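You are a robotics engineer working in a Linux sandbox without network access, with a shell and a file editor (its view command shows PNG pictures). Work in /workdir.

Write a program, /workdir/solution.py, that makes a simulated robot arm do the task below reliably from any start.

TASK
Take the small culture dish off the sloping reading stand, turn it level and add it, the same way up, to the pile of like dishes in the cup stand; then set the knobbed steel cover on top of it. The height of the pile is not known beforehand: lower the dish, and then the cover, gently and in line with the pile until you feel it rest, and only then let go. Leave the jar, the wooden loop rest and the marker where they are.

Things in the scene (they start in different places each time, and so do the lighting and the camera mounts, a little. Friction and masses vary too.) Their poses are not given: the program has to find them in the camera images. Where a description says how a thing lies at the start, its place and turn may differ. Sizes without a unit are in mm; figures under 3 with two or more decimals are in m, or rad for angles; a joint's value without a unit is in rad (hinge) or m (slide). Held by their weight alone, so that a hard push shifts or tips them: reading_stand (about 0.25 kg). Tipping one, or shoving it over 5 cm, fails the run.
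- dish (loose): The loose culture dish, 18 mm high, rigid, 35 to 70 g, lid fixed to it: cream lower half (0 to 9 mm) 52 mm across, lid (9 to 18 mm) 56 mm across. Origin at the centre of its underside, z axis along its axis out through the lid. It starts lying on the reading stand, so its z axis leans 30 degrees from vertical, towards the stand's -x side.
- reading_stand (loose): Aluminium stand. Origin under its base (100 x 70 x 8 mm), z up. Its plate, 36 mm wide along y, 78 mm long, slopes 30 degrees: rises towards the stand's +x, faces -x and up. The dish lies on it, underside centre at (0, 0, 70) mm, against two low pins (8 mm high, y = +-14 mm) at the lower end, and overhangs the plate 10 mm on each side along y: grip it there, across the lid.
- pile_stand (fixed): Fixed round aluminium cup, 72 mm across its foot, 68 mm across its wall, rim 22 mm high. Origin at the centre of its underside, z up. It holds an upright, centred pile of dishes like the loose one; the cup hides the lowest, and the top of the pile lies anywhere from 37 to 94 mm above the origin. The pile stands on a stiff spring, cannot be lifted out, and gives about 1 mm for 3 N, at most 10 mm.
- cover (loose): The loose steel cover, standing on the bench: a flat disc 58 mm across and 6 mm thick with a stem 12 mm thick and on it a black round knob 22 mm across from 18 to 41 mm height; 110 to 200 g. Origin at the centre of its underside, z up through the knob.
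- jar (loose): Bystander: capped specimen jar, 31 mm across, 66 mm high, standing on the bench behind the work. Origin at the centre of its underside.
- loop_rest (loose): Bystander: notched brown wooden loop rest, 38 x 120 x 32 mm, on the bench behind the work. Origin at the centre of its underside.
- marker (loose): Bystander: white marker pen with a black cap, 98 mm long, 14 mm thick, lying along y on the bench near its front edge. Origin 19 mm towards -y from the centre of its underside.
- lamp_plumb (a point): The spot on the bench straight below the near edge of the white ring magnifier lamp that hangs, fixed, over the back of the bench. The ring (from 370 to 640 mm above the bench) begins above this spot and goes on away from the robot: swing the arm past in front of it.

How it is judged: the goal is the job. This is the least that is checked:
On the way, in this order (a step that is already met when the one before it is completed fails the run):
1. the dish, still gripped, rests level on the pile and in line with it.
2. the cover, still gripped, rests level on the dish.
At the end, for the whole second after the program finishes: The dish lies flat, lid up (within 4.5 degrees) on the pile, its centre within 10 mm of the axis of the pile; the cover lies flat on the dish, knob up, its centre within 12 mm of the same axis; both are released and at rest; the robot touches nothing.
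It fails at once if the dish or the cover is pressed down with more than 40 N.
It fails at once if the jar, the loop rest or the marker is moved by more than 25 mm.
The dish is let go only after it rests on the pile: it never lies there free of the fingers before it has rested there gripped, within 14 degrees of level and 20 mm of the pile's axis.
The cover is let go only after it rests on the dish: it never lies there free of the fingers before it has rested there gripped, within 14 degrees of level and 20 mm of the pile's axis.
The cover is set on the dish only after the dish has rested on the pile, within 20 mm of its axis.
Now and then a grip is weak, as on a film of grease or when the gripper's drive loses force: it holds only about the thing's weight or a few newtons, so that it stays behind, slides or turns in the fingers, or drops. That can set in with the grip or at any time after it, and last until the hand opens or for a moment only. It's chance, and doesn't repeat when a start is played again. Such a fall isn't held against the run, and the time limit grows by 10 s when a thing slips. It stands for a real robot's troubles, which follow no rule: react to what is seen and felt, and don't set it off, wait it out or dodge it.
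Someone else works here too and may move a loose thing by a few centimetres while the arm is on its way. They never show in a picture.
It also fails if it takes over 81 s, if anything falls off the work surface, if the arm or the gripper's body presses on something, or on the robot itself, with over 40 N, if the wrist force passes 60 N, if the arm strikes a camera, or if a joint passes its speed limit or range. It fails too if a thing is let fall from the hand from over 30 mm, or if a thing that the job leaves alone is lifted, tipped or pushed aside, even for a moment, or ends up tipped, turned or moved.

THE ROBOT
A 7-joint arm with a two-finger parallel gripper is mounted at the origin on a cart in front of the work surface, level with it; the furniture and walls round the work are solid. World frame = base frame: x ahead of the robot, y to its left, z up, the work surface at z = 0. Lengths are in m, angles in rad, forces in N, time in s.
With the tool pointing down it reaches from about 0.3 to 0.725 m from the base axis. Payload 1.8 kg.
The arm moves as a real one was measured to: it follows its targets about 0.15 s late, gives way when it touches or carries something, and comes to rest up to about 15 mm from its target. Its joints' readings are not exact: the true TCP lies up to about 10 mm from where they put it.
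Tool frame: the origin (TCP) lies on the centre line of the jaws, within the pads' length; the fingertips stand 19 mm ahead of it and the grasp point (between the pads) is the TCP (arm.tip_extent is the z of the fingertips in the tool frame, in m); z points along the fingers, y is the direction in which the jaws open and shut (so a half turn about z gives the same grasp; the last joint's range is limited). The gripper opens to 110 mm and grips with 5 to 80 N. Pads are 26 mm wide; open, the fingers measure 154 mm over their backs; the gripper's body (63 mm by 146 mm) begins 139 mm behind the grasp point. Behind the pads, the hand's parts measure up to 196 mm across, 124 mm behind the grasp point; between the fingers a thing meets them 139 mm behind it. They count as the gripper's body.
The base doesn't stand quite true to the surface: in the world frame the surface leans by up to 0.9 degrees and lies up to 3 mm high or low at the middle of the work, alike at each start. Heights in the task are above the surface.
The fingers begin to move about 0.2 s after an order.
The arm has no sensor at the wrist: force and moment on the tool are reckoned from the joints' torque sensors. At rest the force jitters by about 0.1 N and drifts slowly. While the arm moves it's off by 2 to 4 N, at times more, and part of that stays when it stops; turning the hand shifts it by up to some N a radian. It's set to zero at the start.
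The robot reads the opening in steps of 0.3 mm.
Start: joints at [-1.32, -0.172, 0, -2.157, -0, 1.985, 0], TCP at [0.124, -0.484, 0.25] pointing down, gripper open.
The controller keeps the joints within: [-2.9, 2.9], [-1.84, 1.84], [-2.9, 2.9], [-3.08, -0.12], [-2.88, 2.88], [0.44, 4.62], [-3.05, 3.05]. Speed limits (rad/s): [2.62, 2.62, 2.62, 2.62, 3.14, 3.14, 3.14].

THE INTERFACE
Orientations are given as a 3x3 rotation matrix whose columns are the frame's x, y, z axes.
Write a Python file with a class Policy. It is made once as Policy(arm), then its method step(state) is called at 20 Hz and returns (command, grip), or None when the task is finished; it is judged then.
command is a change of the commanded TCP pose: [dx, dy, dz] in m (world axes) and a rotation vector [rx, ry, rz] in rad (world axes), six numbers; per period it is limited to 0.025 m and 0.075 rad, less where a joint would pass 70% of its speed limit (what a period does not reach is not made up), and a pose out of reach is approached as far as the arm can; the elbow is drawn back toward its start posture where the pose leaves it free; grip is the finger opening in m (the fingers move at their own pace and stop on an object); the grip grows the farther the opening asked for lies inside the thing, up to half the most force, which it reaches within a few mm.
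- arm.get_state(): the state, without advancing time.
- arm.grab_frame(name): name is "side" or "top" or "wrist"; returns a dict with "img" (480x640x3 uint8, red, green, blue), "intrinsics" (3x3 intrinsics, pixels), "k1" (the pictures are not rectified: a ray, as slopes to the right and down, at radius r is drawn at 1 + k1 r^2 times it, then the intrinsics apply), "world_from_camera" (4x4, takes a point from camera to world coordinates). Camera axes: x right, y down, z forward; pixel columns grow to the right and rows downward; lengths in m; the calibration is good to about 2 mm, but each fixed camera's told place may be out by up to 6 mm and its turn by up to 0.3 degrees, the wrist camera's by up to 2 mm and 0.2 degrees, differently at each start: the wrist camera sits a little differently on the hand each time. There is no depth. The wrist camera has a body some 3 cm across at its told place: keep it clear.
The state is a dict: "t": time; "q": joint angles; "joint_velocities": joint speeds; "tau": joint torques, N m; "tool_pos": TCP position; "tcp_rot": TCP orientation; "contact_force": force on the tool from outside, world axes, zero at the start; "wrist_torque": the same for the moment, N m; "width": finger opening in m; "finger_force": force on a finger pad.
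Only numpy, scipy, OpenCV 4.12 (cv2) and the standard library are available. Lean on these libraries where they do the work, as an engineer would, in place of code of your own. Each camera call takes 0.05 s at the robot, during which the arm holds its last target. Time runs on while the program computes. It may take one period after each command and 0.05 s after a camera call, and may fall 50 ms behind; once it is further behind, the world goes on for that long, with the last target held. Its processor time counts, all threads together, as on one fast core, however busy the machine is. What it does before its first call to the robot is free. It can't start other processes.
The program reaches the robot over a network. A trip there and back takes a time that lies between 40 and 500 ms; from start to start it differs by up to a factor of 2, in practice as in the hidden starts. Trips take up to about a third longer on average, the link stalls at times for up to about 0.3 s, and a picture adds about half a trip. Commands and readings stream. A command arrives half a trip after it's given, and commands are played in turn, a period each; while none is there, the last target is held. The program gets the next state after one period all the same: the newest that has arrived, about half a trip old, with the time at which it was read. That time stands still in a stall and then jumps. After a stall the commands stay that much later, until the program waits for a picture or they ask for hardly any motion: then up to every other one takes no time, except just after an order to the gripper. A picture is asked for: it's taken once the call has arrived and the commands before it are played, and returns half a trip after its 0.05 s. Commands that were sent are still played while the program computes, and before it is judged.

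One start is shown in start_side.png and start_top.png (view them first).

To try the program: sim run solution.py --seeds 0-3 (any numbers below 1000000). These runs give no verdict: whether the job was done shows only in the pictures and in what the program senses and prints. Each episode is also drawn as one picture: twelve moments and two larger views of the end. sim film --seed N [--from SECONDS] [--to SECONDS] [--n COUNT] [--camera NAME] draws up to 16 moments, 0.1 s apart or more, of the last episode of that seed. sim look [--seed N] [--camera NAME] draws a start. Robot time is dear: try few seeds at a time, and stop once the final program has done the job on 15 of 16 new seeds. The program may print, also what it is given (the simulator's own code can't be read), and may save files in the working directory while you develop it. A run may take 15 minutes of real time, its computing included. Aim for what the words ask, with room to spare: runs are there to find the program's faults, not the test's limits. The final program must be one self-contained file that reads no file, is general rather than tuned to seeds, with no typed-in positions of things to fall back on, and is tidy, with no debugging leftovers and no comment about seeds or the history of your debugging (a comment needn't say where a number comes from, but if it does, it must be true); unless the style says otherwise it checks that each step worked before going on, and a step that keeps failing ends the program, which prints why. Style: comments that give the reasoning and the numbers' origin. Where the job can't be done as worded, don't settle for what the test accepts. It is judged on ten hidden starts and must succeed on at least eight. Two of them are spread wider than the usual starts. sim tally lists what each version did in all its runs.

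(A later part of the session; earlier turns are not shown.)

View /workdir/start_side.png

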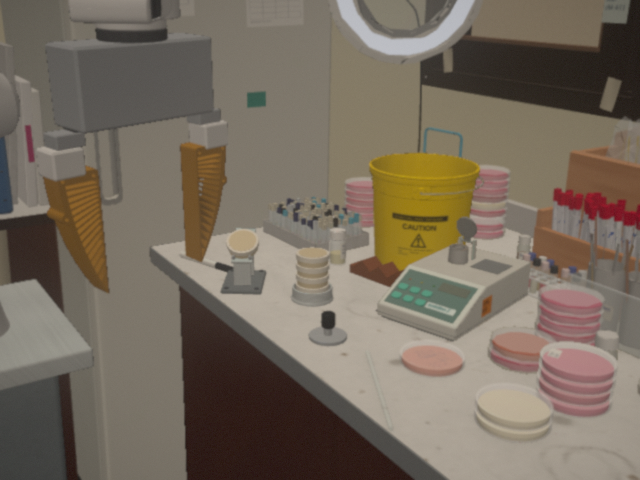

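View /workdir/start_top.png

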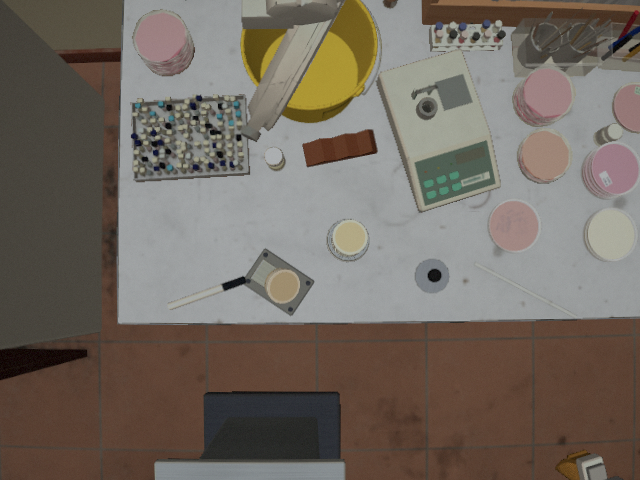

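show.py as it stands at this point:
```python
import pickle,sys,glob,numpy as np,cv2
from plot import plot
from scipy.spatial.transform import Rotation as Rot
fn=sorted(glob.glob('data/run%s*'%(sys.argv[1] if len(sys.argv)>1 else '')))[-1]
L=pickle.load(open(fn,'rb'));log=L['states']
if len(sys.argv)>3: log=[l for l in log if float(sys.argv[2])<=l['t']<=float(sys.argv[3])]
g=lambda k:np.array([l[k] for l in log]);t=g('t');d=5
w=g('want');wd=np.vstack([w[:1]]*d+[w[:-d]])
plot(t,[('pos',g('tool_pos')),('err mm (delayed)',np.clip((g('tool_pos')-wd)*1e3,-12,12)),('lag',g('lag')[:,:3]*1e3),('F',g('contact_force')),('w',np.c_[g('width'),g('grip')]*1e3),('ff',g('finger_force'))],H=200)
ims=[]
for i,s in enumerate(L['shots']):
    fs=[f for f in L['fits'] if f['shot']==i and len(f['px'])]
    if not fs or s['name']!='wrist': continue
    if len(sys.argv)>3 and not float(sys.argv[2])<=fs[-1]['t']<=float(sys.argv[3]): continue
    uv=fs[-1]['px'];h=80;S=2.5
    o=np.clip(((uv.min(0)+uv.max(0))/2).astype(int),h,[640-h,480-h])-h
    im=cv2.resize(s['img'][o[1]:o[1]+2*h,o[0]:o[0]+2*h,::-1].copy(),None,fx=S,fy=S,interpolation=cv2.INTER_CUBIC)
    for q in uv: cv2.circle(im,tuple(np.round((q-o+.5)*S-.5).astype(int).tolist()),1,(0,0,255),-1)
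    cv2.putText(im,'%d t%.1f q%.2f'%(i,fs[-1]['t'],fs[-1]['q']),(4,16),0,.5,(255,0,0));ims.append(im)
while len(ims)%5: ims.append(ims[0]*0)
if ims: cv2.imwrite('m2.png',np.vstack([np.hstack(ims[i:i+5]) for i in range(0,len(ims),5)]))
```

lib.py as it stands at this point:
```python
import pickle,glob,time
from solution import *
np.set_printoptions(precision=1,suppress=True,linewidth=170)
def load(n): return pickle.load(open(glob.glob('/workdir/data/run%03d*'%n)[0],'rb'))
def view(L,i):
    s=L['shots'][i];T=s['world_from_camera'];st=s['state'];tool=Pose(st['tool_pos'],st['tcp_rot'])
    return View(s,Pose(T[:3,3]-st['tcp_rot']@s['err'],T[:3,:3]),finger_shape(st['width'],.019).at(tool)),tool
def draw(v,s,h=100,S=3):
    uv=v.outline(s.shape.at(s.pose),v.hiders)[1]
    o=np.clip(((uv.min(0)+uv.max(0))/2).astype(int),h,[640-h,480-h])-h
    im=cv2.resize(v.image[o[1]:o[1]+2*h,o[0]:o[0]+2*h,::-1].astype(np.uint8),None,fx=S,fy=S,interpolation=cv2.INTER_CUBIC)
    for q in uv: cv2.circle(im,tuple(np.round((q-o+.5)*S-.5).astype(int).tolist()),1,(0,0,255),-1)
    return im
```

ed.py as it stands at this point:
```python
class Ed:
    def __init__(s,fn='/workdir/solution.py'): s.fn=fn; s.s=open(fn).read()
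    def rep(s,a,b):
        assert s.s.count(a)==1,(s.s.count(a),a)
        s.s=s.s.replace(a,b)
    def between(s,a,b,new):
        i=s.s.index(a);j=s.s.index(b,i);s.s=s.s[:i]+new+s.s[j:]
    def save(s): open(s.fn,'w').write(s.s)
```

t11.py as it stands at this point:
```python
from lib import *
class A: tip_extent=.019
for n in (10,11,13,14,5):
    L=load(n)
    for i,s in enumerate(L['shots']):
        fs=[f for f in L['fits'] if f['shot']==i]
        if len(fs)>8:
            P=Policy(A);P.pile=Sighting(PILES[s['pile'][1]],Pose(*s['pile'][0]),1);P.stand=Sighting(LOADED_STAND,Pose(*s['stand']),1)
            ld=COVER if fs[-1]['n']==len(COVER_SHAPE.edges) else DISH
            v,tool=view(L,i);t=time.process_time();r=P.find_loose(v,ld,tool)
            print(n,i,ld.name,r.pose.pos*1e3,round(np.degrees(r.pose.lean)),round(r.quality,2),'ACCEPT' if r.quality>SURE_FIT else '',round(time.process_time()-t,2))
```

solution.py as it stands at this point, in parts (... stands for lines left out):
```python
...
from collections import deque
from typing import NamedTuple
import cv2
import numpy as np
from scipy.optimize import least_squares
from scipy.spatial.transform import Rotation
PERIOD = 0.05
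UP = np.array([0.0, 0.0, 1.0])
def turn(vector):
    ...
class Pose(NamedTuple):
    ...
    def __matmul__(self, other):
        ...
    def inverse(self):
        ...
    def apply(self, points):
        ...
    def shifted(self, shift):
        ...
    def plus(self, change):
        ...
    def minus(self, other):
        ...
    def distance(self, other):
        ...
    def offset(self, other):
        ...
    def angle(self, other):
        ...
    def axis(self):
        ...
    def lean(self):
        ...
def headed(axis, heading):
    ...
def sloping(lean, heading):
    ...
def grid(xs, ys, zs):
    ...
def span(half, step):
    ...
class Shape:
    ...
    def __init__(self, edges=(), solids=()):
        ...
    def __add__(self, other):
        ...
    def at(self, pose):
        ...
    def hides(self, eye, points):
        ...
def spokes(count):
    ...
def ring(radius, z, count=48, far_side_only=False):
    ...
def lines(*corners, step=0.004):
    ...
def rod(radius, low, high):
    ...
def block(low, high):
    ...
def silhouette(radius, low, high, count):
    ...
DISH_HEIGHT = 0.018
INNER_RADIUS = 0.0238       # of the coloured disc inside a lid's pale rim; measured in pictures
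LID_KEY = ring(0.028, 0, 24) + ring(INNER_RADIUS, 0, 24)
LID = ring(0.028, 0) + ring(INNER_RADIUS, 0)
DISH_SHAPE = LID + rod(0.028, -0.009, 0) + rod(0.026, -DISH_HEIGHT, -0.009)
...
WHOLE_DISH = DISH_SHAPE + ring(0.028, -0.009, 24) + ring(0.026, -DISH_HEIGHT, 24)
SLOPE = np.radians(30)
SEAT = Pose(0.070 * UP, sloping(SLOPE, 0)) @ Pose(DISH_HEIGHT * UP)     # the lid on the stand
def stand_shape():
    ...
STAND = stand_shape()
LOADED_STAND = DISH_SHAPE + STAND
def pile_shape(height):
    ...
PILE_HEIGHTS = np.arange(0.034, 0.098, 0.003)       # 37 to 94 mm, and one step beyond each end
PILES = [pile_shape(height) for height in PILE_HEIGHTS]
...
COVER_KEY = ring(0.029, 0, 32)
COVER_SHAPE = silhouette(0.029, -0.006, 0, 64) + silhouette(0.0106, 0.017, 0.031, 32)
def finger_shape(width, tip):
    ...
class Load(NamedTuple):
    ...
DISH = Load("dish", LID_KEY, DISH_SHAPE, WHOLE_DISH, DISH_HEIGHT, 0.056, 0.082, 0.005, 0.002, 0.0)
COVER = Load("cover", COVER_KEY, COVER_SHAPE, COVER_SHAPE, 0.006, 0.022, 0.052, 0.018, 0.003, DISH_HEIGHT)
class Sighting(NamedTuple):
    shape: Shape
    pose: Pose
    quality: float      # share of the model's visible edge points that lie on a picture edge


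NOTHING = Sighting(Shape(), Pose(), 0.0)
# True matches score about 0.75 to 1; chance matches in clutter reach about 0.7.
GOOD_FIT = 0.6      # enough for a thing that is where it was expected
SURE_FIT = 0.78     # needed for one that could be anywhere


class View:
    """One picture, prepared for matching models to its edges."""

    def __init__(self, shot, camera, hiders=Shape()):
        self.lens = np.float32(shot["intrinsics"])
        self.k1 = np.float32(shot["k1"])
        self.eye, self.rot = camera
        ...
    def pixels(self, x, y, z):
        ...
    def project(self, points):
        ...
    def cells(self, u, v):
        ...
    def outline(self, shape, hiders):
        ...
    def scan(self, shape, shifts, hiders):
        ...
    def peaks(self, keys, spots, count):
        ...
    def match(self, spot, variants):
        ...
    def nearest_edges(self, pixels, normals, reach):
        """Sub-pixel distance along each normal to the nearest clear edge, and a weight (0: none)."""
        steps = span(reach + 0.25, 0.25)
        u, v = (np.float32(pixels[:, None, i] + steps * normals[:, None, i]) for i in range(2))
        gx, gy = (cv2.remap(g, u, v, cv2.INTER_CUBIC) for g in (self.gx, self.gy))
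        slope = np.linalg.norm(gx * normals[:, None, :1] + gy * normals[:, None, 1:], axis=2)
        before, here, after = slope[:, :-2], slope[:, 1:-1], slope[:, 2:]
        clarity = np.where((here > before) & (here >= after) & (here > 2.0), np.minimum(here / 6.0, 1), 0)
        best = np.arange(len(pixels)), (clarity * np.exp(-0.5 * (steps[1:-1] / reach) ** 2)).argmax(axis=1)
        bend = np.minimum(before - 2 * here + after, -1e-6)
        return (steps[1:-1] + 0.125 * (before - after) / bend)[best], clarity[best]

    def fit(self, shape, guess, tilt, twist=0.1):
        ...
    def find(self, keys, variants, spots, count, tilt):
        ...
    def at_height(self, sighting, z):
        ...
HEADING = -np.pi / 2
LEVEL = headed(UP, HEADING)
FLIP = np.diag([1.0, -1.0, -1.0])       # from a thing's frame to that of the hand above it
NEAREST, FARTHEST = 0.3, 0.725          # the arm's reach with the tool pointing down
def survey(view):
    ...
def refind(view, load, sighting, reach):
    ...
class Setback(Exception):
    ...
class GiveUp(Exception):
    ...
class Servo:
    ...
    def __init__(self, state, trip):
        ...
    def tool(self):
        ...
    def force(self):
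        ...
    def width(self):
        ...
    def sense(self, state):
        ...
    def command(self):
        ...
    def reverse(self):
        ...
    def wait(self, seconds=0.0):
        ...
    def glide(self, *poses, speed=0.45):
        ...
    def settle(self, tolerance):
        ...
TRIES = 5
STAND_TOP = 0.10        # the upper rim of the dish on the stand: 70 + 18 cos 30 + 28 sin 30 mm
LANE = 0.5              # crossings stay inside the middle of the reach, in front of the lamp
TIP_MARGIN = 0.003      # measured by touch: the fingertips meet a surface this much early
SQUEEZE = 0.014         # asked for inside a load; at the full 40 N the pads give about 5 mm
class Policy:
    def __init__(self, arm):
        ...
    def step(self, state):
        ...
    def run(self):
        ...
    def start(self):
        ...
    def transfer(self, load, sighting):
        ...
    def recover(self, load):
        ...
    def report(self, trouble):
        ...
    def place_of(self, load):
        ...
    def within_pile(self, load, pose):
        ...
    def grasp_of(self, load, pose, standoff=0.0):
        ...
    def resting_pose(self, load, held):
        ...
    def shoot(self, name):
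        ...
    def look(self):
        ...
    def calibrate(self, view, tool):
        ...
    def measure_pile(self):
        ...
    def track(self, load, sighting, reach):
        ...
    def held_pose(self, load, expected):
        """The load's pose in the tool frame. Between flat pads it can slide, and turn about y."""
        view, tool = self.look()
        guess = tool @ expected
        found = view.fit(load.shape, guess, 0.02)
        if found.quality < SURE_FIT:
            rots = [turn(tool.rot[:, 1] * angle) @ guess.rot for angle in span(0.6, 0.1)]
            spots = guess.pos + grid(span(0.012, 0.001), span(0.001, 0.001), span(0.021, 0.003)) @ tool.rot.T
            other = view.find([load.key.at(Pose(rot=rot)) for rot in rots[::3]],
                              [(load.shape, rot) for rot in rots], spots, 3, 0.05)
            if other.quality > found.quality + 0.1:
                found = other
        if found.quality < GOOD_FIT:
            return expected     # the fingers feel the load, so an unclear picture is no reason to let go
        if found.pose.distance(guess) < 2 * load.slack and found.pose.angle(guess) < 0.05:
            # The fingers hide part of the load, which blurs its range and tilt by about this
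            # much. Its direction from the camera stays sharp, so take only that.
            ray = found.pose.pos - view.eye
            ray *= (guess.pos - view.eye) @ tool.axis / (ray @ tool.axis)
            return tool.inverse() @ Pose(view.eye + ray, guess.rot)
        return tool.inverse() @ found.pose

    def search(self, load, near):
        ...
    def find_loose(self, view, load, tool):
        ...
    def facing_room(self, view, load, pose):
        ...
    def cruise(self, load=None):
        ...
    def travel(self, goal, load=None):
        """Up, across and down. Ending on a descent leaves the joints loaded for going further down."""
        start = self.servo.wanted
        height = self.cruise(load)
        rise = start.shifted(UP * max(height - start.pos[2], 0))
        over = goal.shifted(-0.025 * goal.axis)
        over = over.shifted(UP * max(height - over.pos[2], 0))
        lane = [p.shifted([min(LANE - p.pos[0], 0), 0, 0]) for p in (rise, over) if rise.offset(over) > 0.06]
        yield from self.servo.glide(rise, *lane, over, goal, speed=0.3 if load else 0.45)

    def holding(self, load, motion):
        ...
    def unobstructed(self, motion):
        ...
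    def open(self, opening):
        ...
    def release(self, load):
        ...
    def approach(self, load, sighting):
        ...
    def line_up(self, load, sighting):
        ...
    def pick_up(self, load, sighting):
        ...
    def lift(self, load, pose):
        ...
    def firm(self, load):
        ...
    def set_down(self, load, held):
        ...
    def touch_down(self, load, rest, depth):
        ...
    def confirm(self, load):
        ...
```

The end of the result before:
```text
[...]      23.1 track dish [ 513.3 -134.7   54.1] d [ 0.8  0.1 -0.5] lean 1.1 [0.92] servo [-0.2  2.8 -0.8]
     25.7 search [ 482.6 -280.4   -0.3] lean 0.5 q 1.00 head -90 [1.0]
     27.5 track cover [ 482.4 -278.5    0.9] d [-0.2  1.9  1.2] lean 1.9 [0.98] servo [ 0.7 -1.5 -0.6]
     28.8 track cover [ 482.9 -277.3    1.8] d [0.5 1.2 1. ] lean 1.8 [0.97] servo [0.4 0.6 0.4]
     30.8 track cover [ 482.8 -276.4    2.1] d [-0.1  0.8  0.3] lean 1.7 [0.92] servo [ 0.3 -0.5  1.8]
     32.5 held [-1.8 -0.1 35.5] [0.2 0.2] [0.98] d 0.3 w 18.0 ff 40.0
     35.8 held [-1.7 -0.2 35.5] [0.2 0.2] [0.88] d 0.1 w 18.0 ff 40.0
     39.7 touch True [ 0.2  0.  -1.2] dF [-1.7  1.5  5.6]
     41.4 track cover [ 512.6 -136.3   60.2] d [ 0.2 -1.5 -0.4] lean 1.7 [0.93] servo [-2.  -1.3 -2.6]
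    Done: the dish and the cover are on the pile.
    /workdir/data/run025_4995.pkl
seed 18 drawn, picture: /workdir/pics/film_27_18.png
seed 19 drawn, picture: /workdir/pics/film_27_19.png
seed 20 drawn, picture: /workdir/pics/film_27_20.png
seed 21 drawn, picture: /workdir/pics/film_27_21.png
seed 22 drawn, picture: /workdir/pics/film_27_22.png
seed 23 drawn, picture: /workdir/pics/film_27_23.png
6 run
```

```bash
cd /workdir; python3 show.py 022; cp m2.png m3.png; python3 - <<'E'
from lib import *
for n in (22,20,21):
    L=load(n);v,t=view(L,3)
    g=np.linalg.norm(v.gx,axis=2)[100:200,330:380];print(n,'noise slope pct',np.percentile(g,[25,50,75,90,99]).round(2).tolist())
E
```

View /workdir/m3.png

```text
22 noise slope pct [0.35, 0.56, 0.88, 1.31, 31.31]
20 noise slope pct [0.28, 0.46, 0.82, 10.48, 85.26]
21 noise slope pct [0.21, 0.32, 0.49, 0.67, 1.01]
```

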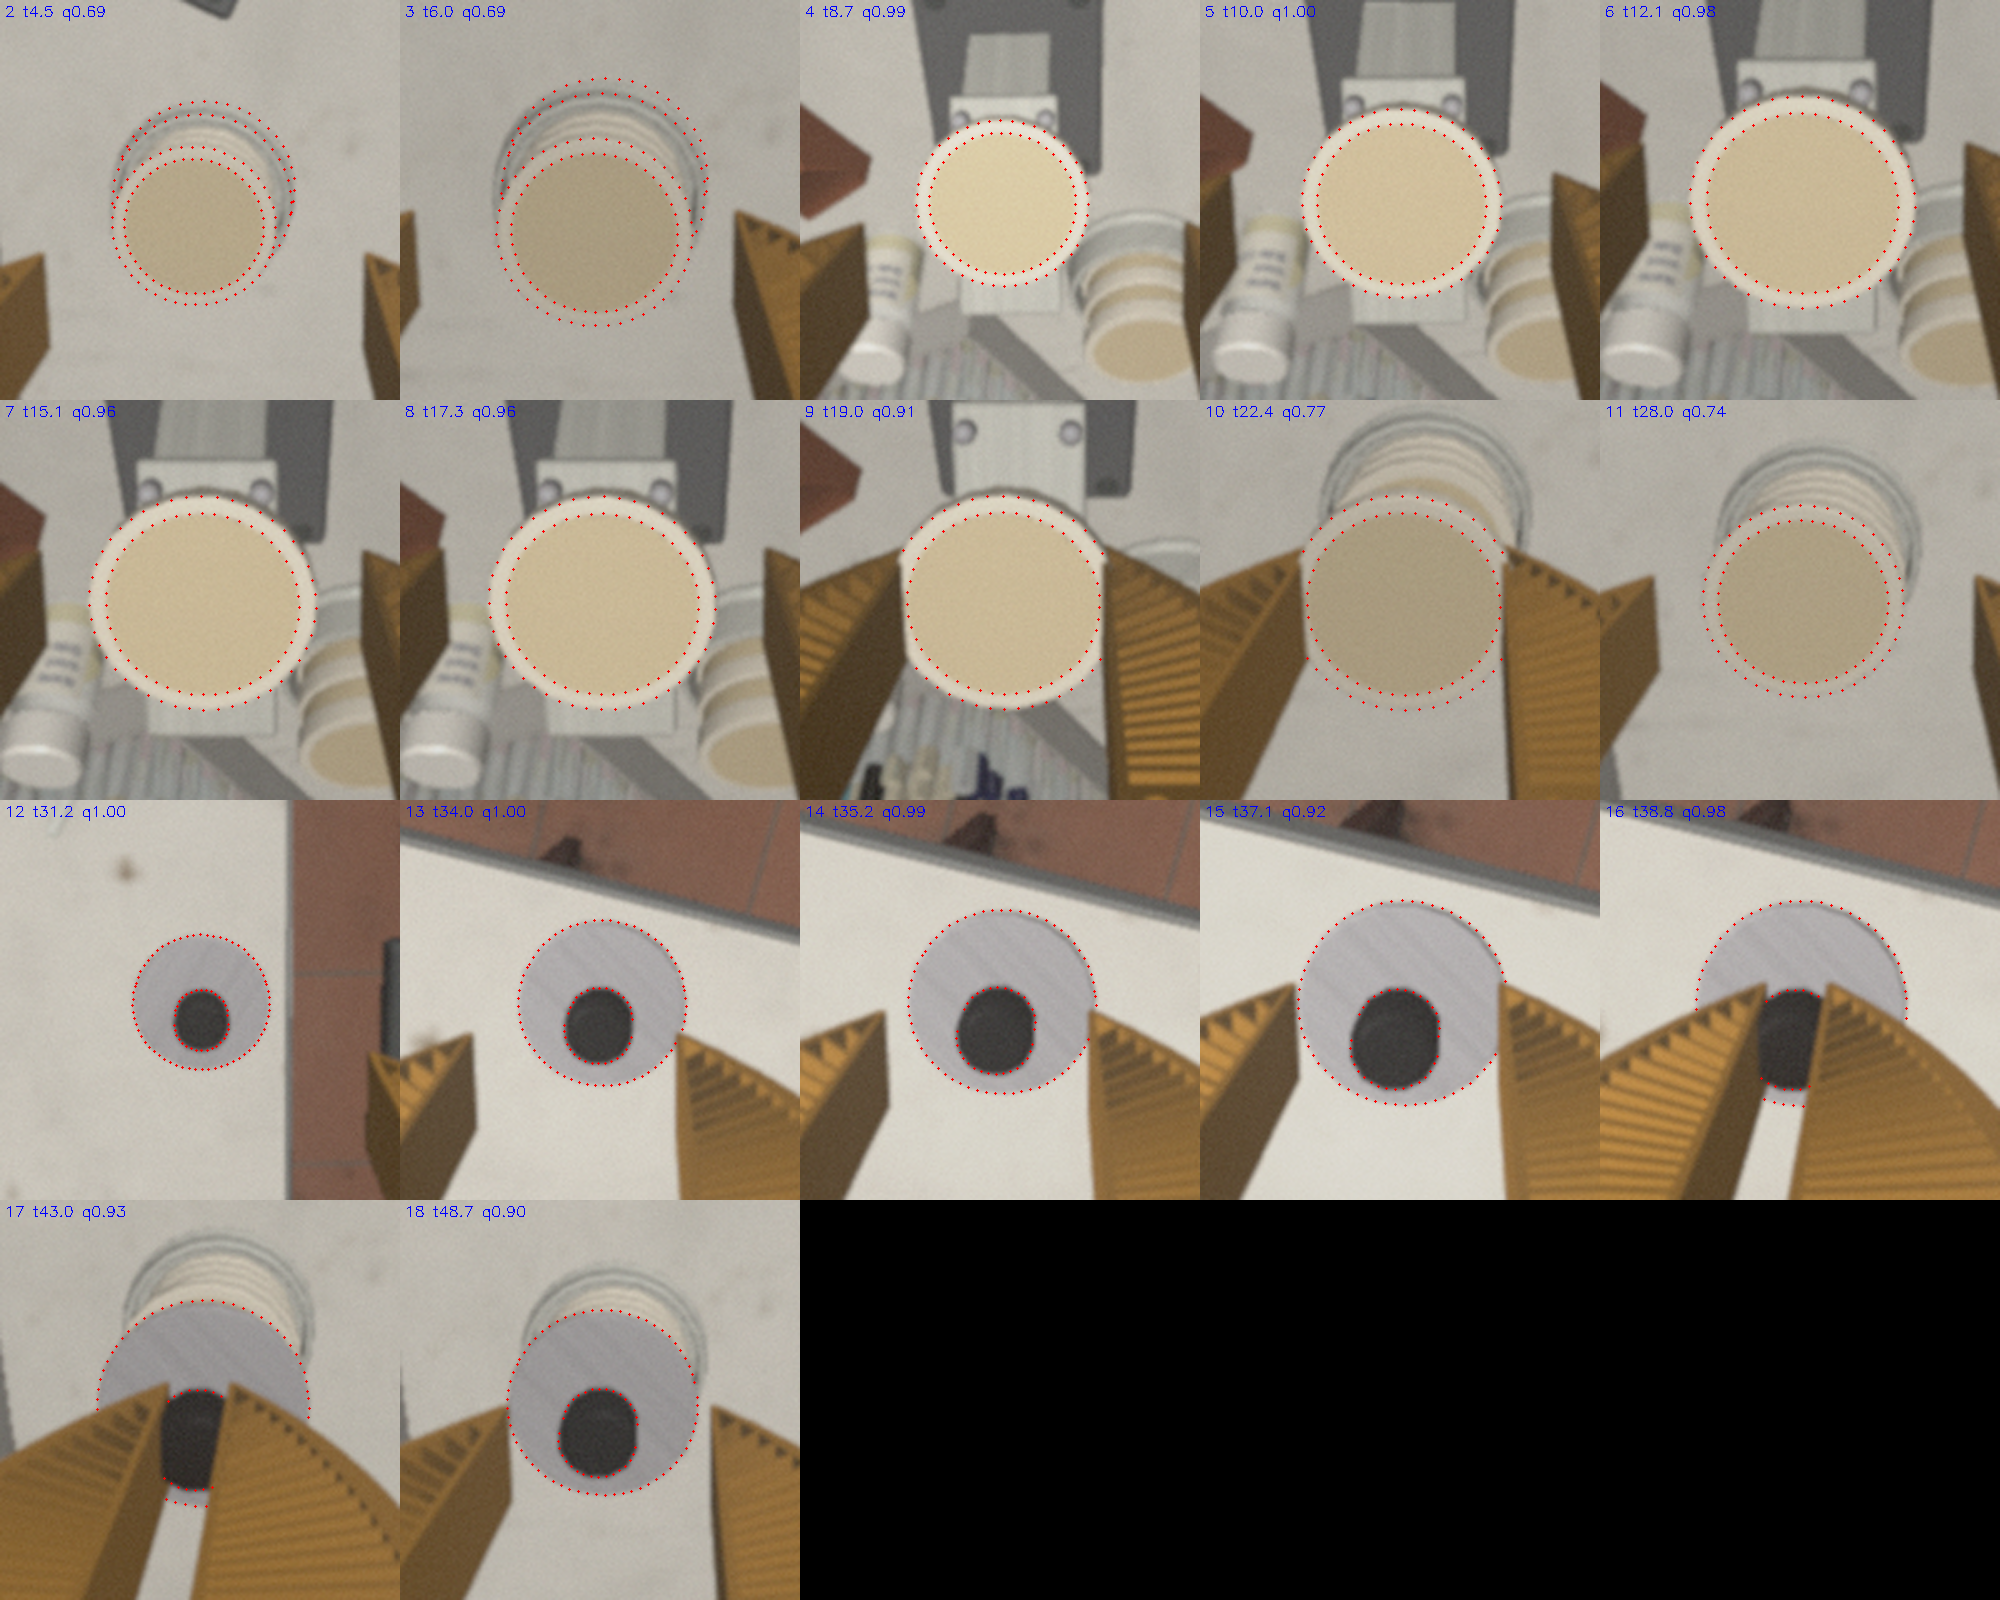

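```bash
cd /workdir; python3 - <<'E'
from ed import Ed
e=Ed()
e.between("# True matches score","class View",'''# A true match scores over 0.8, or about 0.7 in flat light, where a lid's rim fades into the
# bench. Chance matches in clutter reach 0.7 too.
GOOD_FIT = 0.5      # enough for a thing that is where it was expected
SURE_FIT = 0.78     # needed for one that could be anywhere


''')
e.rep("        clarity = np.where((here > before) & (here >= after) & (here > 2.0), np.minimum(here / 6.0, 1), 0)",
"        # A slope counts from 1.5 levels a pixel, just above the noise, and in full from 6.\n        clarity = np.where((here > before) & (here >= after) & (here > 1.5), np.minimum(here / 6.0, 1), 0)")
e.rep("if other.quality > found.quality + 0.1:","if other.quality > max(found.quality, GOOD_FIT) + 0.15:")
e.rep("height = self.cruise(load)","height = max(self.cruise(load), goal.pos[2])")
e.save()
E
sed -i 's/(10,11,13,14,5)/(10,11,13,14,18,19)/' t11.py; OMP_NUM_THREADS=1 python3 t11.py; python3 - <<'E'
from lib import *
L=load(22)
for i,sh in ((3,None),(11,DISH_SHAPE),(10,DISH_SHAPE)):
    v,t=view(L,i);f=[f for f in L['fits'] if f['shot']==i][-1];sh=sh or PILES[L['shots'][4]['pile'][1]]
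    s=v.fit(sh,Pose(f['pos'],f['rot']),.02);print(i,f['q'],s.quality,(s.pose.pos-f['pos'])*1e3)
E
awk 'length>115{print FILENAME": "FNR": "length}' solution.py; sed -n '/^# -* the job/,$p' solution.py
```

```text
10 8 dish [411.1 -55.1  11.2] 9 0.56  0.79
10 13 dish [410.2 -61.4  28.9] 0 0.64  0.64
10 20 dish [ 478.4 -270.3   16.8] 4 0.62  0.63
10 22 dish [400.9 -45.2  -5.6] 3 0.62  0.62
11 8 dish [525.3  92.6  53.7] 2 0.93 ACCEPT 0.81
11 19 cover [ 478.1 -224.5    4.7] 1 0.99 ACCEPT 0.5
13 8 dish [455.    3.4   6.4] 0 1.0 ACCEPT 0.61
13 11 dish [455.4   5.1   3.9] 8 0.96 ACCEPT 0.61
13 23 cover [542.7 114.   20.2] 4 0.67  0.55
13 30 cover [600.5  27.5   3.8] 5 0.52  0.54
13 34 cover [600.   27.7   4.1] 7 0.58  0.55
14 8 dish [510.5  93.7  54. ] 3 0.89 ACCEPT 0.6
14 19 cover [ 437.8 -233.6    3.6] 1 1.0 ACCEPT 0.54
14 24 cover [ 435.5 -233.9    1.7] 1 1.0 ACCEPT 0.49
18 8 dish [475.2 137.2  98.2] 5 0.85 ACCEPT 0.7
18 17 cover [ 536.7 -310.5    2.2] 1 1.0 ACCEPT 0.59
18 22 cover [454.7 136.2 109.4] 2 0.98 ACCEPT 0.55
19 9 dish [ 493.3 -169.3   49.7] 1 0.9 ACCEPT 0.61
3 0.6891891891891891 0.6824324324324325 [ 0.   0.  -0.1]
11 0.7395833333333334 0.7708333333333334 [ 0.   0.1 -0.2]
10 0.7682926829268293 0.7777777777777778 [ 0.  0. -0.]
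# ------------------------------------------------------------------- the job

TRIES = 5
STAND_TOP = 0.10        # the upper rim of the dish on the stand: 70 + 18 cos 30 + 28 sin 30 mm
LANE = 0.5              # crossings stay inside the middle of the reach, in front of the lamp
TIP_MARGIN = 0.003      # measured by touch: the fingertips meet a surface this much early
SQUEEZE = 0.014         # asked for inside a load; at the full 40 N the pads give about 5 mm


class Policy:
    def __init__(self, arm):
        self.arm = arm
        self.tip = arm.tip_extent           # where the fingertips are seen
        self.reach = self.tip + TIP_MARGIN  # where they touch
        self.servo = None
        self.mount = None                   # the wrist camera's told pose in the tool frame
        self.camera_error = np.zeros(3)     # of its told place, in the tool frame
        self.stand = self.pile = self.cover = None      # sightings
        self.job = self.run()

    def step(self, state):
        if self.servo:
            self.servo.sense(state)
        try:
            next(self.job)
        except StopIteration:
            return None
        except GiveUp as why:
            print(f"Stopped: {why}.")
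            return None
        return self.servo.command(), self.servo.grip

    def run(self):
        self.stand, self.pile, self.cover = survey(self.start())
        yield from self.measure_pile()
        yield from self.transfer(DISH, self.stand)
        # Look the cover over from above first: it may have been pushed up against something.
        cover = yield from self.search(COVER, self.cover.pose)
        yield from self.transfer(COVER, cover)
        print("Done: the dish and the cover are on the pile.")

    def start(self):
        """Learn the camera's mount and the link's delay; return the top picture."""
        first = self.arm.get_state()["t"]
        _, camera = self.shoot("wrist")
        second = self.arm.get_state()["t"]
        top = self.shoot("top")
        state = self.arm.get_state()
        # A picture takes 0.05 s and one and a half trips. The quicker of two discounts a stall.
        trip = (min(second - first, state["t"] - second) - 0.05) / 1.5
        self.servo = Servo(state, np.clip(trip, 0.04, 0.5))
        self.mount = self.servo.tool.inverse() @ camera
        return View(*top)

    def transfer(self, load, sighting):
        for _ in range(TRIES):
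            try:
                if sighting is None:
                    sighting = yield from self.recover(load)
                sighting = yield from self.approach(load, sighting)
                held = yield from self.pick_up(load, sighting)
                yield from self.set_down(load, held)
                yield from self.confirm(load)
                return
            except Setback as why:
                self.report(why)
                sighting = None
        raise GiveUp(f"the {load.name} is not on the pile after {TRIES} tries")

    def recover(self, load):
        """After a setback, with the hand empty, find the load again."""
        lost = self.servo.tool
        self.servo.learning[:] = 1
        yield from self.open(load.opening)
        sighting = yield from self.search(load, lost)
        if load is COVER and lost.offset(self.pile.pose) < 0.08 and sighting.pose.offset(self.pile.pose) > 0.06:
            # The cover has bounced off the pile, and may have taken the dish along.
            try:
                yield from self.travel(self.grasp_of(DISH, self.place_of(DISH), 0.035))
                yield from self.confirm(DISH)
            except Setback as why:
                self.report(why)
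                yield from self.transfer(DISH, None)
        return sighting

    def report(self, trouble):
        print(f"At {self.servo.state['t']:.1f} s: {trouble}.")

    # ---- where things belong

    def place_of(self, load):
        """The load's pose when it lies in its place on the pile."""
        top = self.pile.pose
        return Pose(top.pos + (load.storey + load.thickness) * top.axis, headed(top.axis, HEADING))

    def within_pile(self, load, pose):
        """Whether a pose is half a dish or more too low for a load that is over the pile."""
        place = self.place_of(load)
        return pose.offset(place) < 0.035 and pose.pos[2] < place.pos[2] - DISH_HEIGHT / 2

    def grasp_of(self, load, pose, standoff=0.0):
        """The tool's pose for a grasp, or a standoff back from it along the load's axis."""
        # Of the two equal grasps, take the one 25 degrees left to 155 degrees right of the arm's
        # own direction: the last joint reaches it, and can turn on from it to HEADING.
        usual = np.arctan2(pose.pos[1], pose.pos[0]) - np.radians(65)
        if pose.rot[:2, 0] @ [np.cos(usual), np.sin(usual)] < 0:
            pose = pose @ Pose(rot=turn(np.pi * UP))
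        return pose @ Pose(UP * (load.tips - load.thickness + self.reach + standoff), FLIP)

    def resting_pose(self, load, held):
        """The tool's pose when the load, held as given, lies in its place."""
        x = held.rot[0]     # the tool's x axis in the load's frame: keep it along HEADING
        return self.place_of(load) @ (held @ Pose(rot=turn(UP * np.arctan2(x[1], x[0])))).inverse()

    # ---- looking

    def shoot(self, name):
        shot = self.arm.grab_frame(name)
        matrix = shot["world_from_camera"]
        return shot, Pose(matrix[:3, 3], matrix[:3, :3])

    def look(self):
        """A wrist picture, and the tool's pose when it was taken."""
        shot, camera = self.shoot("wrist")
        tool = camera @ self.mount.inverse()
        fingers = finger_shape(self.servo.width, self.tip).at(tool)
        return View(shot, camera.shifted(-tool.rot @ self.camera_error), fingers), tool

    def calibrate(self, view, tool):
        """Correct the camera's told place (out by up to 2 mm) from where the pads appear."""
        found = view.fit(finger_shape(self.servo.width, self.tip), tool, 1e-3, 1e-3)
        if found.quality > SURE_FIT and found.pose.distance(tool) < 0.004:
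            error = found.pose.pos - tool.pos
            self.camera_error = self.camera_error + tool.rot.T @ error
            view.eye = view.eye - error

    def measure_pile(self):
        """Find the pile's top from just above it, while no load is in the way of the camera."""
        # The first look is from a height that clears the tallest pile.
        yield from self.travel(Pose(np.r_[self.pile.pose.pos[:2], PILE_HEIGHTS[-1] + 0.05], LEVEL @ FLIP))
        reach, depth = 0.045, 0.075
        for _ in range(4):
            yield from self.servo.settle(0.008)
            view, tool = self.look()
            self.calibrate(view, tool)
            spots = self.pile.pose.pos + grid(span(reach, 0.002), span(reach, 0.002), span(depth, 0.0125))
            found = view.find([LID_KEY], [(shape, LEVEL) for shape in PILES], spots, 2, 0.02)
            if found.quality > GOOD_FIT:
                self.pile = found
                hover = Pose(found.pose.pos + 0.045 * UP, LEVEL @ FLIP)
                if hover.distance(tool) < 0.02:
                    return
                reach, depth = 0.012, 0.0125
                yield from self.servo.glide(hover)
        raise GiveUp("the pile cannot be made out from close by")

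    def track(self, load, sighting, reach):
        found = refind(self.look()[0], load, sighting, reach)
        if found.quality < GOOD_FIT or self.within_pile(load, found.pose):
            raise Setback(f"the {load.name} is not where it was expected")
        if found.shape is LOADED_STAND:
            self.stand = found
        return found

    def held_pose(self, load, expected):
        """The load's pose in the tool frame. Between flat pads it can slide, and turn about y."""
        view, tool = self.look()
        guess = tool @ expected
        found = view.fit(load.shape, guess, 0.02)
        if found.quality < SURE_FIT:
            rots = [turn(tool.rot[:, 1] * angle) @ guess.rot for angle in span(0.6, 0.1)]
            spots = guess.pos + grid(span(0.012, 0.001), span(0.001, 0.001), span(0.021, 0.003)) @ tool.rot.T
            other = view.find([load.key.at(Pose(rot=rot)) for rot in rots[::3]],
                              [(load.shape, rot) for rot in rots], spots, 3, 0.05)
            if other.quality > max(found.quality, GOOD_FIT) + 0.15:
                found = other
        if found.quality < GOOD_FIT:
            return expected     # the fingers feel the load, so an unclear picture is no reason to let go
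        if found.pose.distance(guess) < 2 * load.slack and found.pose.angle(guess) < 0.05:
            # The fingers hide part of the load, which blurs its range and tilt by about this
            # much. Its direction from the camera stays sharp, so take only that.
            ray = found.pose.pos - view.eye
            ray *= (guess.pos - view.eye) @ tool.axis / (ray @ tool.axis)
            return tool.inverse() @ Pose(view.eye + ray, guess.rot)
        return tool.inverse() @ found.pose

    def search(self, load, near):
        """Find a load from above: at the given place first, then further along the bench."""
        for shift in (0.0, -0.15, 0.15):
            # High enough to clear even a cover that has fallen onto the pile.
            lookout = np.array([min(near.pos[0], LANE), near.pos[1] + shift, self.cruise() + 0.025])
            yield from self.travel(Pose(lookout, LEVEL @ FLIP))
            yield from self.open(0.11)      # wide, to hide less of the bench
            view, tool = self.look()
            found = refind(view, load, self.stand if load is DISH else self.cover, 0.08)
            if found.quality < SURE_FIT or self.within_pile(load, found.pose):
                found = self.find_loose(view, load, tool)._replace(shape=load.shape)
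            if found.quality > SURE_FIT:
                if found.shape is LOADED_STAND:
                    return found
                return found._replace(pose=self.facing_room(view, load, found.pose))
        raise GiveUp(f"the {load.name} is nowhere to be seen lying right side up")

    def find_loose(self, view, load, tool):
        """The load right side up on the bench, propped on something, or on the pile or the stand."""
        top = self.pile.pose
        bench = top.pos[2] - PILE_HEIGHTS[PILES.index(self.pile.shape)]
        on_bench = np.r_[tool.pos[:2], bench + load.thickness] + grid(
            span(0.14, 0.0025), span(0.22, 0.0025), [0.0, 0.015])
        nearby = grid(span(0.04, 0.002), span(0.04, 0.002), span(0.01, 0.01))
        keys = [load.key] + [load.key.at(Pose(rot=sloping(SLOPE, heading))) for heading in span(1.05, 1.05)]
        spots = [*view.peaks(keys, on_bench, 5), *view.peaks(keys, self.place_of(load).pos + nearby, 2),
                 *view.peaks(keys, self.stand.pose.pos + nearby, 1)]
        if load is DISH:
            spots.append(top.pos)
        propped = [sloping(lean, heading) for lean in (SLOPE / 2, SLOPE)
                   for heading in np.radians(np.arange(0, 360, 30))]
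        ranked = []
        for spot in spots:
            # A circle looks alike at two tilts, so lying flat gets the benefit of the doubt.
            for rots, handicap in (([LEVEL], 0.0), (propped, 0.1)):
                _, shape, pose = view.match(spot, [(load.whole, rot) for rot in rots])
                found = view.fit(shape, pose, 0.05)
                ranked.append((found.quality - handicap, found))
        ranked = [found for _, found in sorted(ranked, key=lambda entry: -entry[0])]
        # The pile's own top looks just like the dish. If it is the best match there, nothing lies on it.
        at_pile = [found for found in ranked if found.pose.offset(top) < 0.035]
        bare = not at_pile or self.within_pile(load, at_pile[0].pose)
        return next((found for found in ranked if not self.within_pile(load, found.pose)
                     and not (bare and found.pose.offset(top) < 0.035)), NOTHING)

    def facing_room(self, view, load, pose):
        """Turn a round load's frame so that the jaws come down where there is room for them."""
        if pose.lean > 0.15:    # propped up: hold the jaws level, as on the stand
            return Pose(pose.pos, headed(pose.axis, np.arctan2(-pose.axis[1], -pose.axis[0])))
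        angles = span(np.pi / 2, np.pi / 12)
        poses = [Pose(pose.pos, headed(self.pile.pose.axis, HEADING + angle)) for angle in angles]
        outwards = load.opening / 2 + np.arange(-0.004, 0.02, 0.002)
        footprint = grid(span(0.018, 0.002), np.r_[outwards, -outwards], self.tip)
        probes = np.array([self.grasp_of(load, p).apply(footprint) for p in poses])
        points = probes.reshape(-1, 3)
        # The stand and the pile are known solids; anything else shows as edges or an odd colour.
        known = STAND.at(self.stand.pose) + self.pile.shape.at(self.pile.pose)
        cells = view.cells(*view.project(points).T)
        colour = np.linalg.norm(view.image[cells] - np.median(view.image[cells], axis=0), axis=1)
        clutter = np.abs(view.field[cells]) + np.minimum(colour / 50, 1)
        clutter[view.hiders.hides(view.eye, points)] = 0.4      # behind our own fingers: unknown
        cost = (clutter + 5 * known.hides(pose.pos + 10 * UP, points)).reshape(len(poses), -1).mean(axis=1)
        return poses[np.argmin(cost + 0.05 * np.abs(angles))]

    # ---- moving

    def cruise(self, load=None):
        """Tool height at which the fingers, or the load that they carry, clear the work by 25 mm."""
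        stacked = 0.0 if load is DISH else DISH_HEIGHT
        return max(STAND_TOP, self.pile.pose.pos[2] + stacked) + 0.025 + self.reach + (load.tips if load else 0)

    def travel(self, goal, load=None):
        """Up, across and down. Ending on a descent leaves the joints loaded for going further down."""
        start = self.servo.wanted
        height = max(self.cruise(load), goal.pos[2])
        rise = start.shifted(UP * max(height - start.pos[2], 0))
        over = goal.shifted(-0.025 * goal.axis)
        over = over.shifted(UP * max(height - over.pos[2], 0))
        lane = [p.shifted([min(LANE - p.pos[0], 0), 0, 0]) for p in (rise, over) if rise.offset(over) > 0.06]
        yield from self.servo.glide(rise, *lane, over, goal, speed=0.3 if load else 0.45)

    def holding(self, load, motion):
        """Run a motion for as long as the load keeps the fingers apart."""
        for _ in motion:
            if self.servo.width < load.width - SQUEEZE + 0.002:
                raise Setback(f"the {load.name} slipped out of the fingers")
            yield

    def unobstructed(self, motion):
        """Run a motion, but back off at 8 N: twice the force reading's usual error on the move."""
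        servo = self.servo
        before = servo.force
        for _ in motion:
            if (before - servo.force) @ servo.tool.axis > 8:
                servo.wanted = servo.tool
                servo.reverse()
                yield from servo.glide(servo.wanted.shifted(-0.02 * servo.wanted.axis))
                raise Setback("the fingers met something on the way in")
            yield

    def open(self, opening):
        self.servo.grip = opening
        yield from self.servo.wait(0.15)
        for _ in range(round(2.0 / PERIOD)):
            if self.servo.width > opening - 0.004:
                return
            yield
        raise GiveUp("the fingers do not open")

    def release(self, load):
        """Ease the pads off first, so that they do not flick the load."""
        for opening in np.arange(load.width - 0.006, load.width + 0.004, 0.002):
            self.servo.grip = opening
            yield
        yield from self.open(load.opening)

    def approach(self, load, sighting):
        """Bring the open jaws just over the load, looking again at each stage: it may get moved."""
        servo = self.servo
        servo.grip = load.opening
        yield from self.travel(self.grasp_of(load, sighting.pose, 0.065))
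        yield from servo.settle(0.012)
        # Top camera and arm may disagree by 25 mm, on top of a move of a few centimetres.
        sighting = self.track(load, sighting, 0.08)
        for _ in range(3):
            # Here the fingertips are still 9 mm or more above the load.
            yield from self.unobstructed(servo.glide(self.grasp_of(load, sighting.pose, 0.032), speed=0.15))
            yield from servo.settle(0.004)
            before, sighting = sighting, self.track(load, sighting, 0.06)
            if sighting.pose.distance(before.pose) < 0.006:
                return sighting
        raise Setback(f"the {load.name} does not stay put")

    def line_up(self, load, sighting):
        """Lower the jaws round the load and check by eye that they are where they should be."""
        servo = self.servo
        servo.learning[:] = 1
        for _ in range(3):
            yield from self.unobstructed(servo.glide(self.grasp_of(load, sighting.pose), speed=0.045))
            yield from self.unobstructed(servo.settle(0.7 * load.slack))
            sighting = self.track(load, sighting, 0.01)
            if self.grasp_of(load, sighting.pose).distance(servo.tool) < load.slack:
                return sighting
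        raise Setback(f"the fingers cannot be lined up with the {load.name}")

    def pick_up(self, load, sighting):
        """Take the load in a grip that holds, and return its pose in the tool frame."""
        for _ in range(3):
            sighting = yield from self.line_up(load, sighting)
            held = yield from self.lift(load, sighting.pose)
            if held:
                break
            yield from self.release(load)
        else:
            raise Setback(f"no grip on the {load.name} holds")
        # A load picked up at the stand's foot may lie under the plate: draw it clear first.
        away = (sighting.pose.pos - self.stand.pose.pos) * [1, 1, 0]
        if sighting.pose.pos[2] < self.stand.pose.pos[2] - 0.04 and np.linalg.norm(away) < 0.08:
            clear = self.servo.wanted.shifted(away * (0.08 / np.linalg.norm(away) - 1))
            yield from self.holding(load, self.servo.glide(clear))
        return held

    def lift(self, load, pose):
        """Grip and raise the load. If the grip proves weak, leave it where it lay and return None."""
        servo = self.servo
        servo.learning[:] = 0
        gripped = servo.tool.inverse() @ pose
        gripped = Pose(gripped.pos * [1, 0, 1], gripped.rot)        # the jaws will centre it
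        for opening in np.linspace(load.width + 0.006, load.width - SQUEEZE, 11):   # 40 mm/s
            servo.grip = opening
            yield
        yield from servo.wait(0.1)
        if not self.firm(load):
            self.report(f"the grip on the {load.name} is not firm")
            return None
        # Straight up: that leads away from the stand's pins, and a load that slips falls back
        # into the place it came from.
        before = servo.force[2]
        servo.reverse()
        yield from self.holding(load, servo.glide(servo.wanted.shifted(0.02 * UP)))
        yield from self.holding(load, servo.wait())
        held = self.held_pose(load, gripped)
        if before - servo.force[2] > 10:    # a load weighs 2 N at most
            self.report(f"the {load.name} is caught on something")
        elif held.distance(gripped) > 2 * load.slack or held.angle(gripped) > 0.15 or not self.firm(load):
            self.report(f"the {load.name} is loose in the fingers")
        else:
            return held
        servo.reverse()
        yield from self.holding(load, servo.glide(pose @ held.inverse(), speed=0.05))
        yield from self.holding(load, servo.wait())
        servo.learning[:] = 0
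        return None

    def firm(self, load):
        """The fingers stand at the load's width and press with at least half their usual 40 N."""
        return -0.010 < self.servo.width - load.width < 0.003 and self.servo.state["finger_force"] > 20

    def set_down(self, load, held):
        servo = self.servo
        # Stop 20 mm short, which is about as far as a load can have slid down and still be held.
        yield from self.holding(load, self.travel(self.resting_pose(load, held).shifted(0.02 * UP), load))
        yield from self.holding(load, servo.settle(0.005))
        held = self.held_pose(load, held)
        rest = self.resting_pose(load, held)
        yield from self.holding(load, servo.glide(rest.shifted(0.011 * UP), speed=0.03))
        yield from self.holding(load, servo.settle(0.003))
        for depth in (0.005, 0.011, 0.017):
            if (yield from self.touch_down(load, rest, depth)):
                break
            # A weak grip passes on little force, but the pile then pushes the load up the pads.
            if held.pos[2] - self.held_pose(load, held).pos[2] > 0.003:
                break
        else:
            raise GiveUp(f"nothing is felt under the {load.name} where the pile was seen")
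        # The arm is wound up by the push, and would drag the load sideways as the pads let go.
        yield from servo.glide(servo.wanted.shifted(0.7 * (servo.tool.pos[2] - servo.wanted.pos[2]) * UP))
        yield from self.release(load)
        servo.reverse()
        yield from servo.glide(servo.wanted.shifted(0.035 * UP))

    def touch_down(self, load, rest, depth):
        """Sink at 8 mm/s until the pile pushes back (True) or to this depth below rest (False)."""
        servo = self.servo
        servo.learning[2] = 0
        free = deque([servo.force[2]], 20)      # the reading with nothing under the load
        while servo.tool.pos[2] > rest.pos[2] - depth and servo.wanted.pos[2] > rest.pos[2] - depth - 0.02:
            early = servo.tool.pos[2] > rest.pos[2] + 0.005
            if early:
                free.append(servo.force[2])
            # The reading wanders by about 1 N at this speed. Ask for more where no contact is due.
            needed = np.median(free) + (6.0 if early else 3.0)
            if servo.force[2] > needed:
                servo.learning[:] = 0
                yield from self.holding(load, servo.wait(0.2))
                if servo.force[2] > needed:     # it lasts with the arm still, so it is real
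                    return True
            if servo.fresh:
                servo.wanted = servo.wanted.shifted(-0.008 * PERIOD * UP)
            yield from self.holding(load, [None])
        servo.learning[:] = 0
        yield from self.holding(load, servo.wait())
        return False

    def confirm(self, load):
        """Check that the released load lies flat and well inside the 10 mm that the task allows."""
        yield from self.servo.settle(0.012)
        place = self.place_of(load)
        found = self.track(load, Sighting(load.shape, place, 1.0), 0.02).pose
        if found.offset(place) > 0.007 or found.pos[2] > place.pos[2] + 0.009 or found.lean > 0.12:
            raise Setback(f"the {load.name} does not lie in line with the pile")
```

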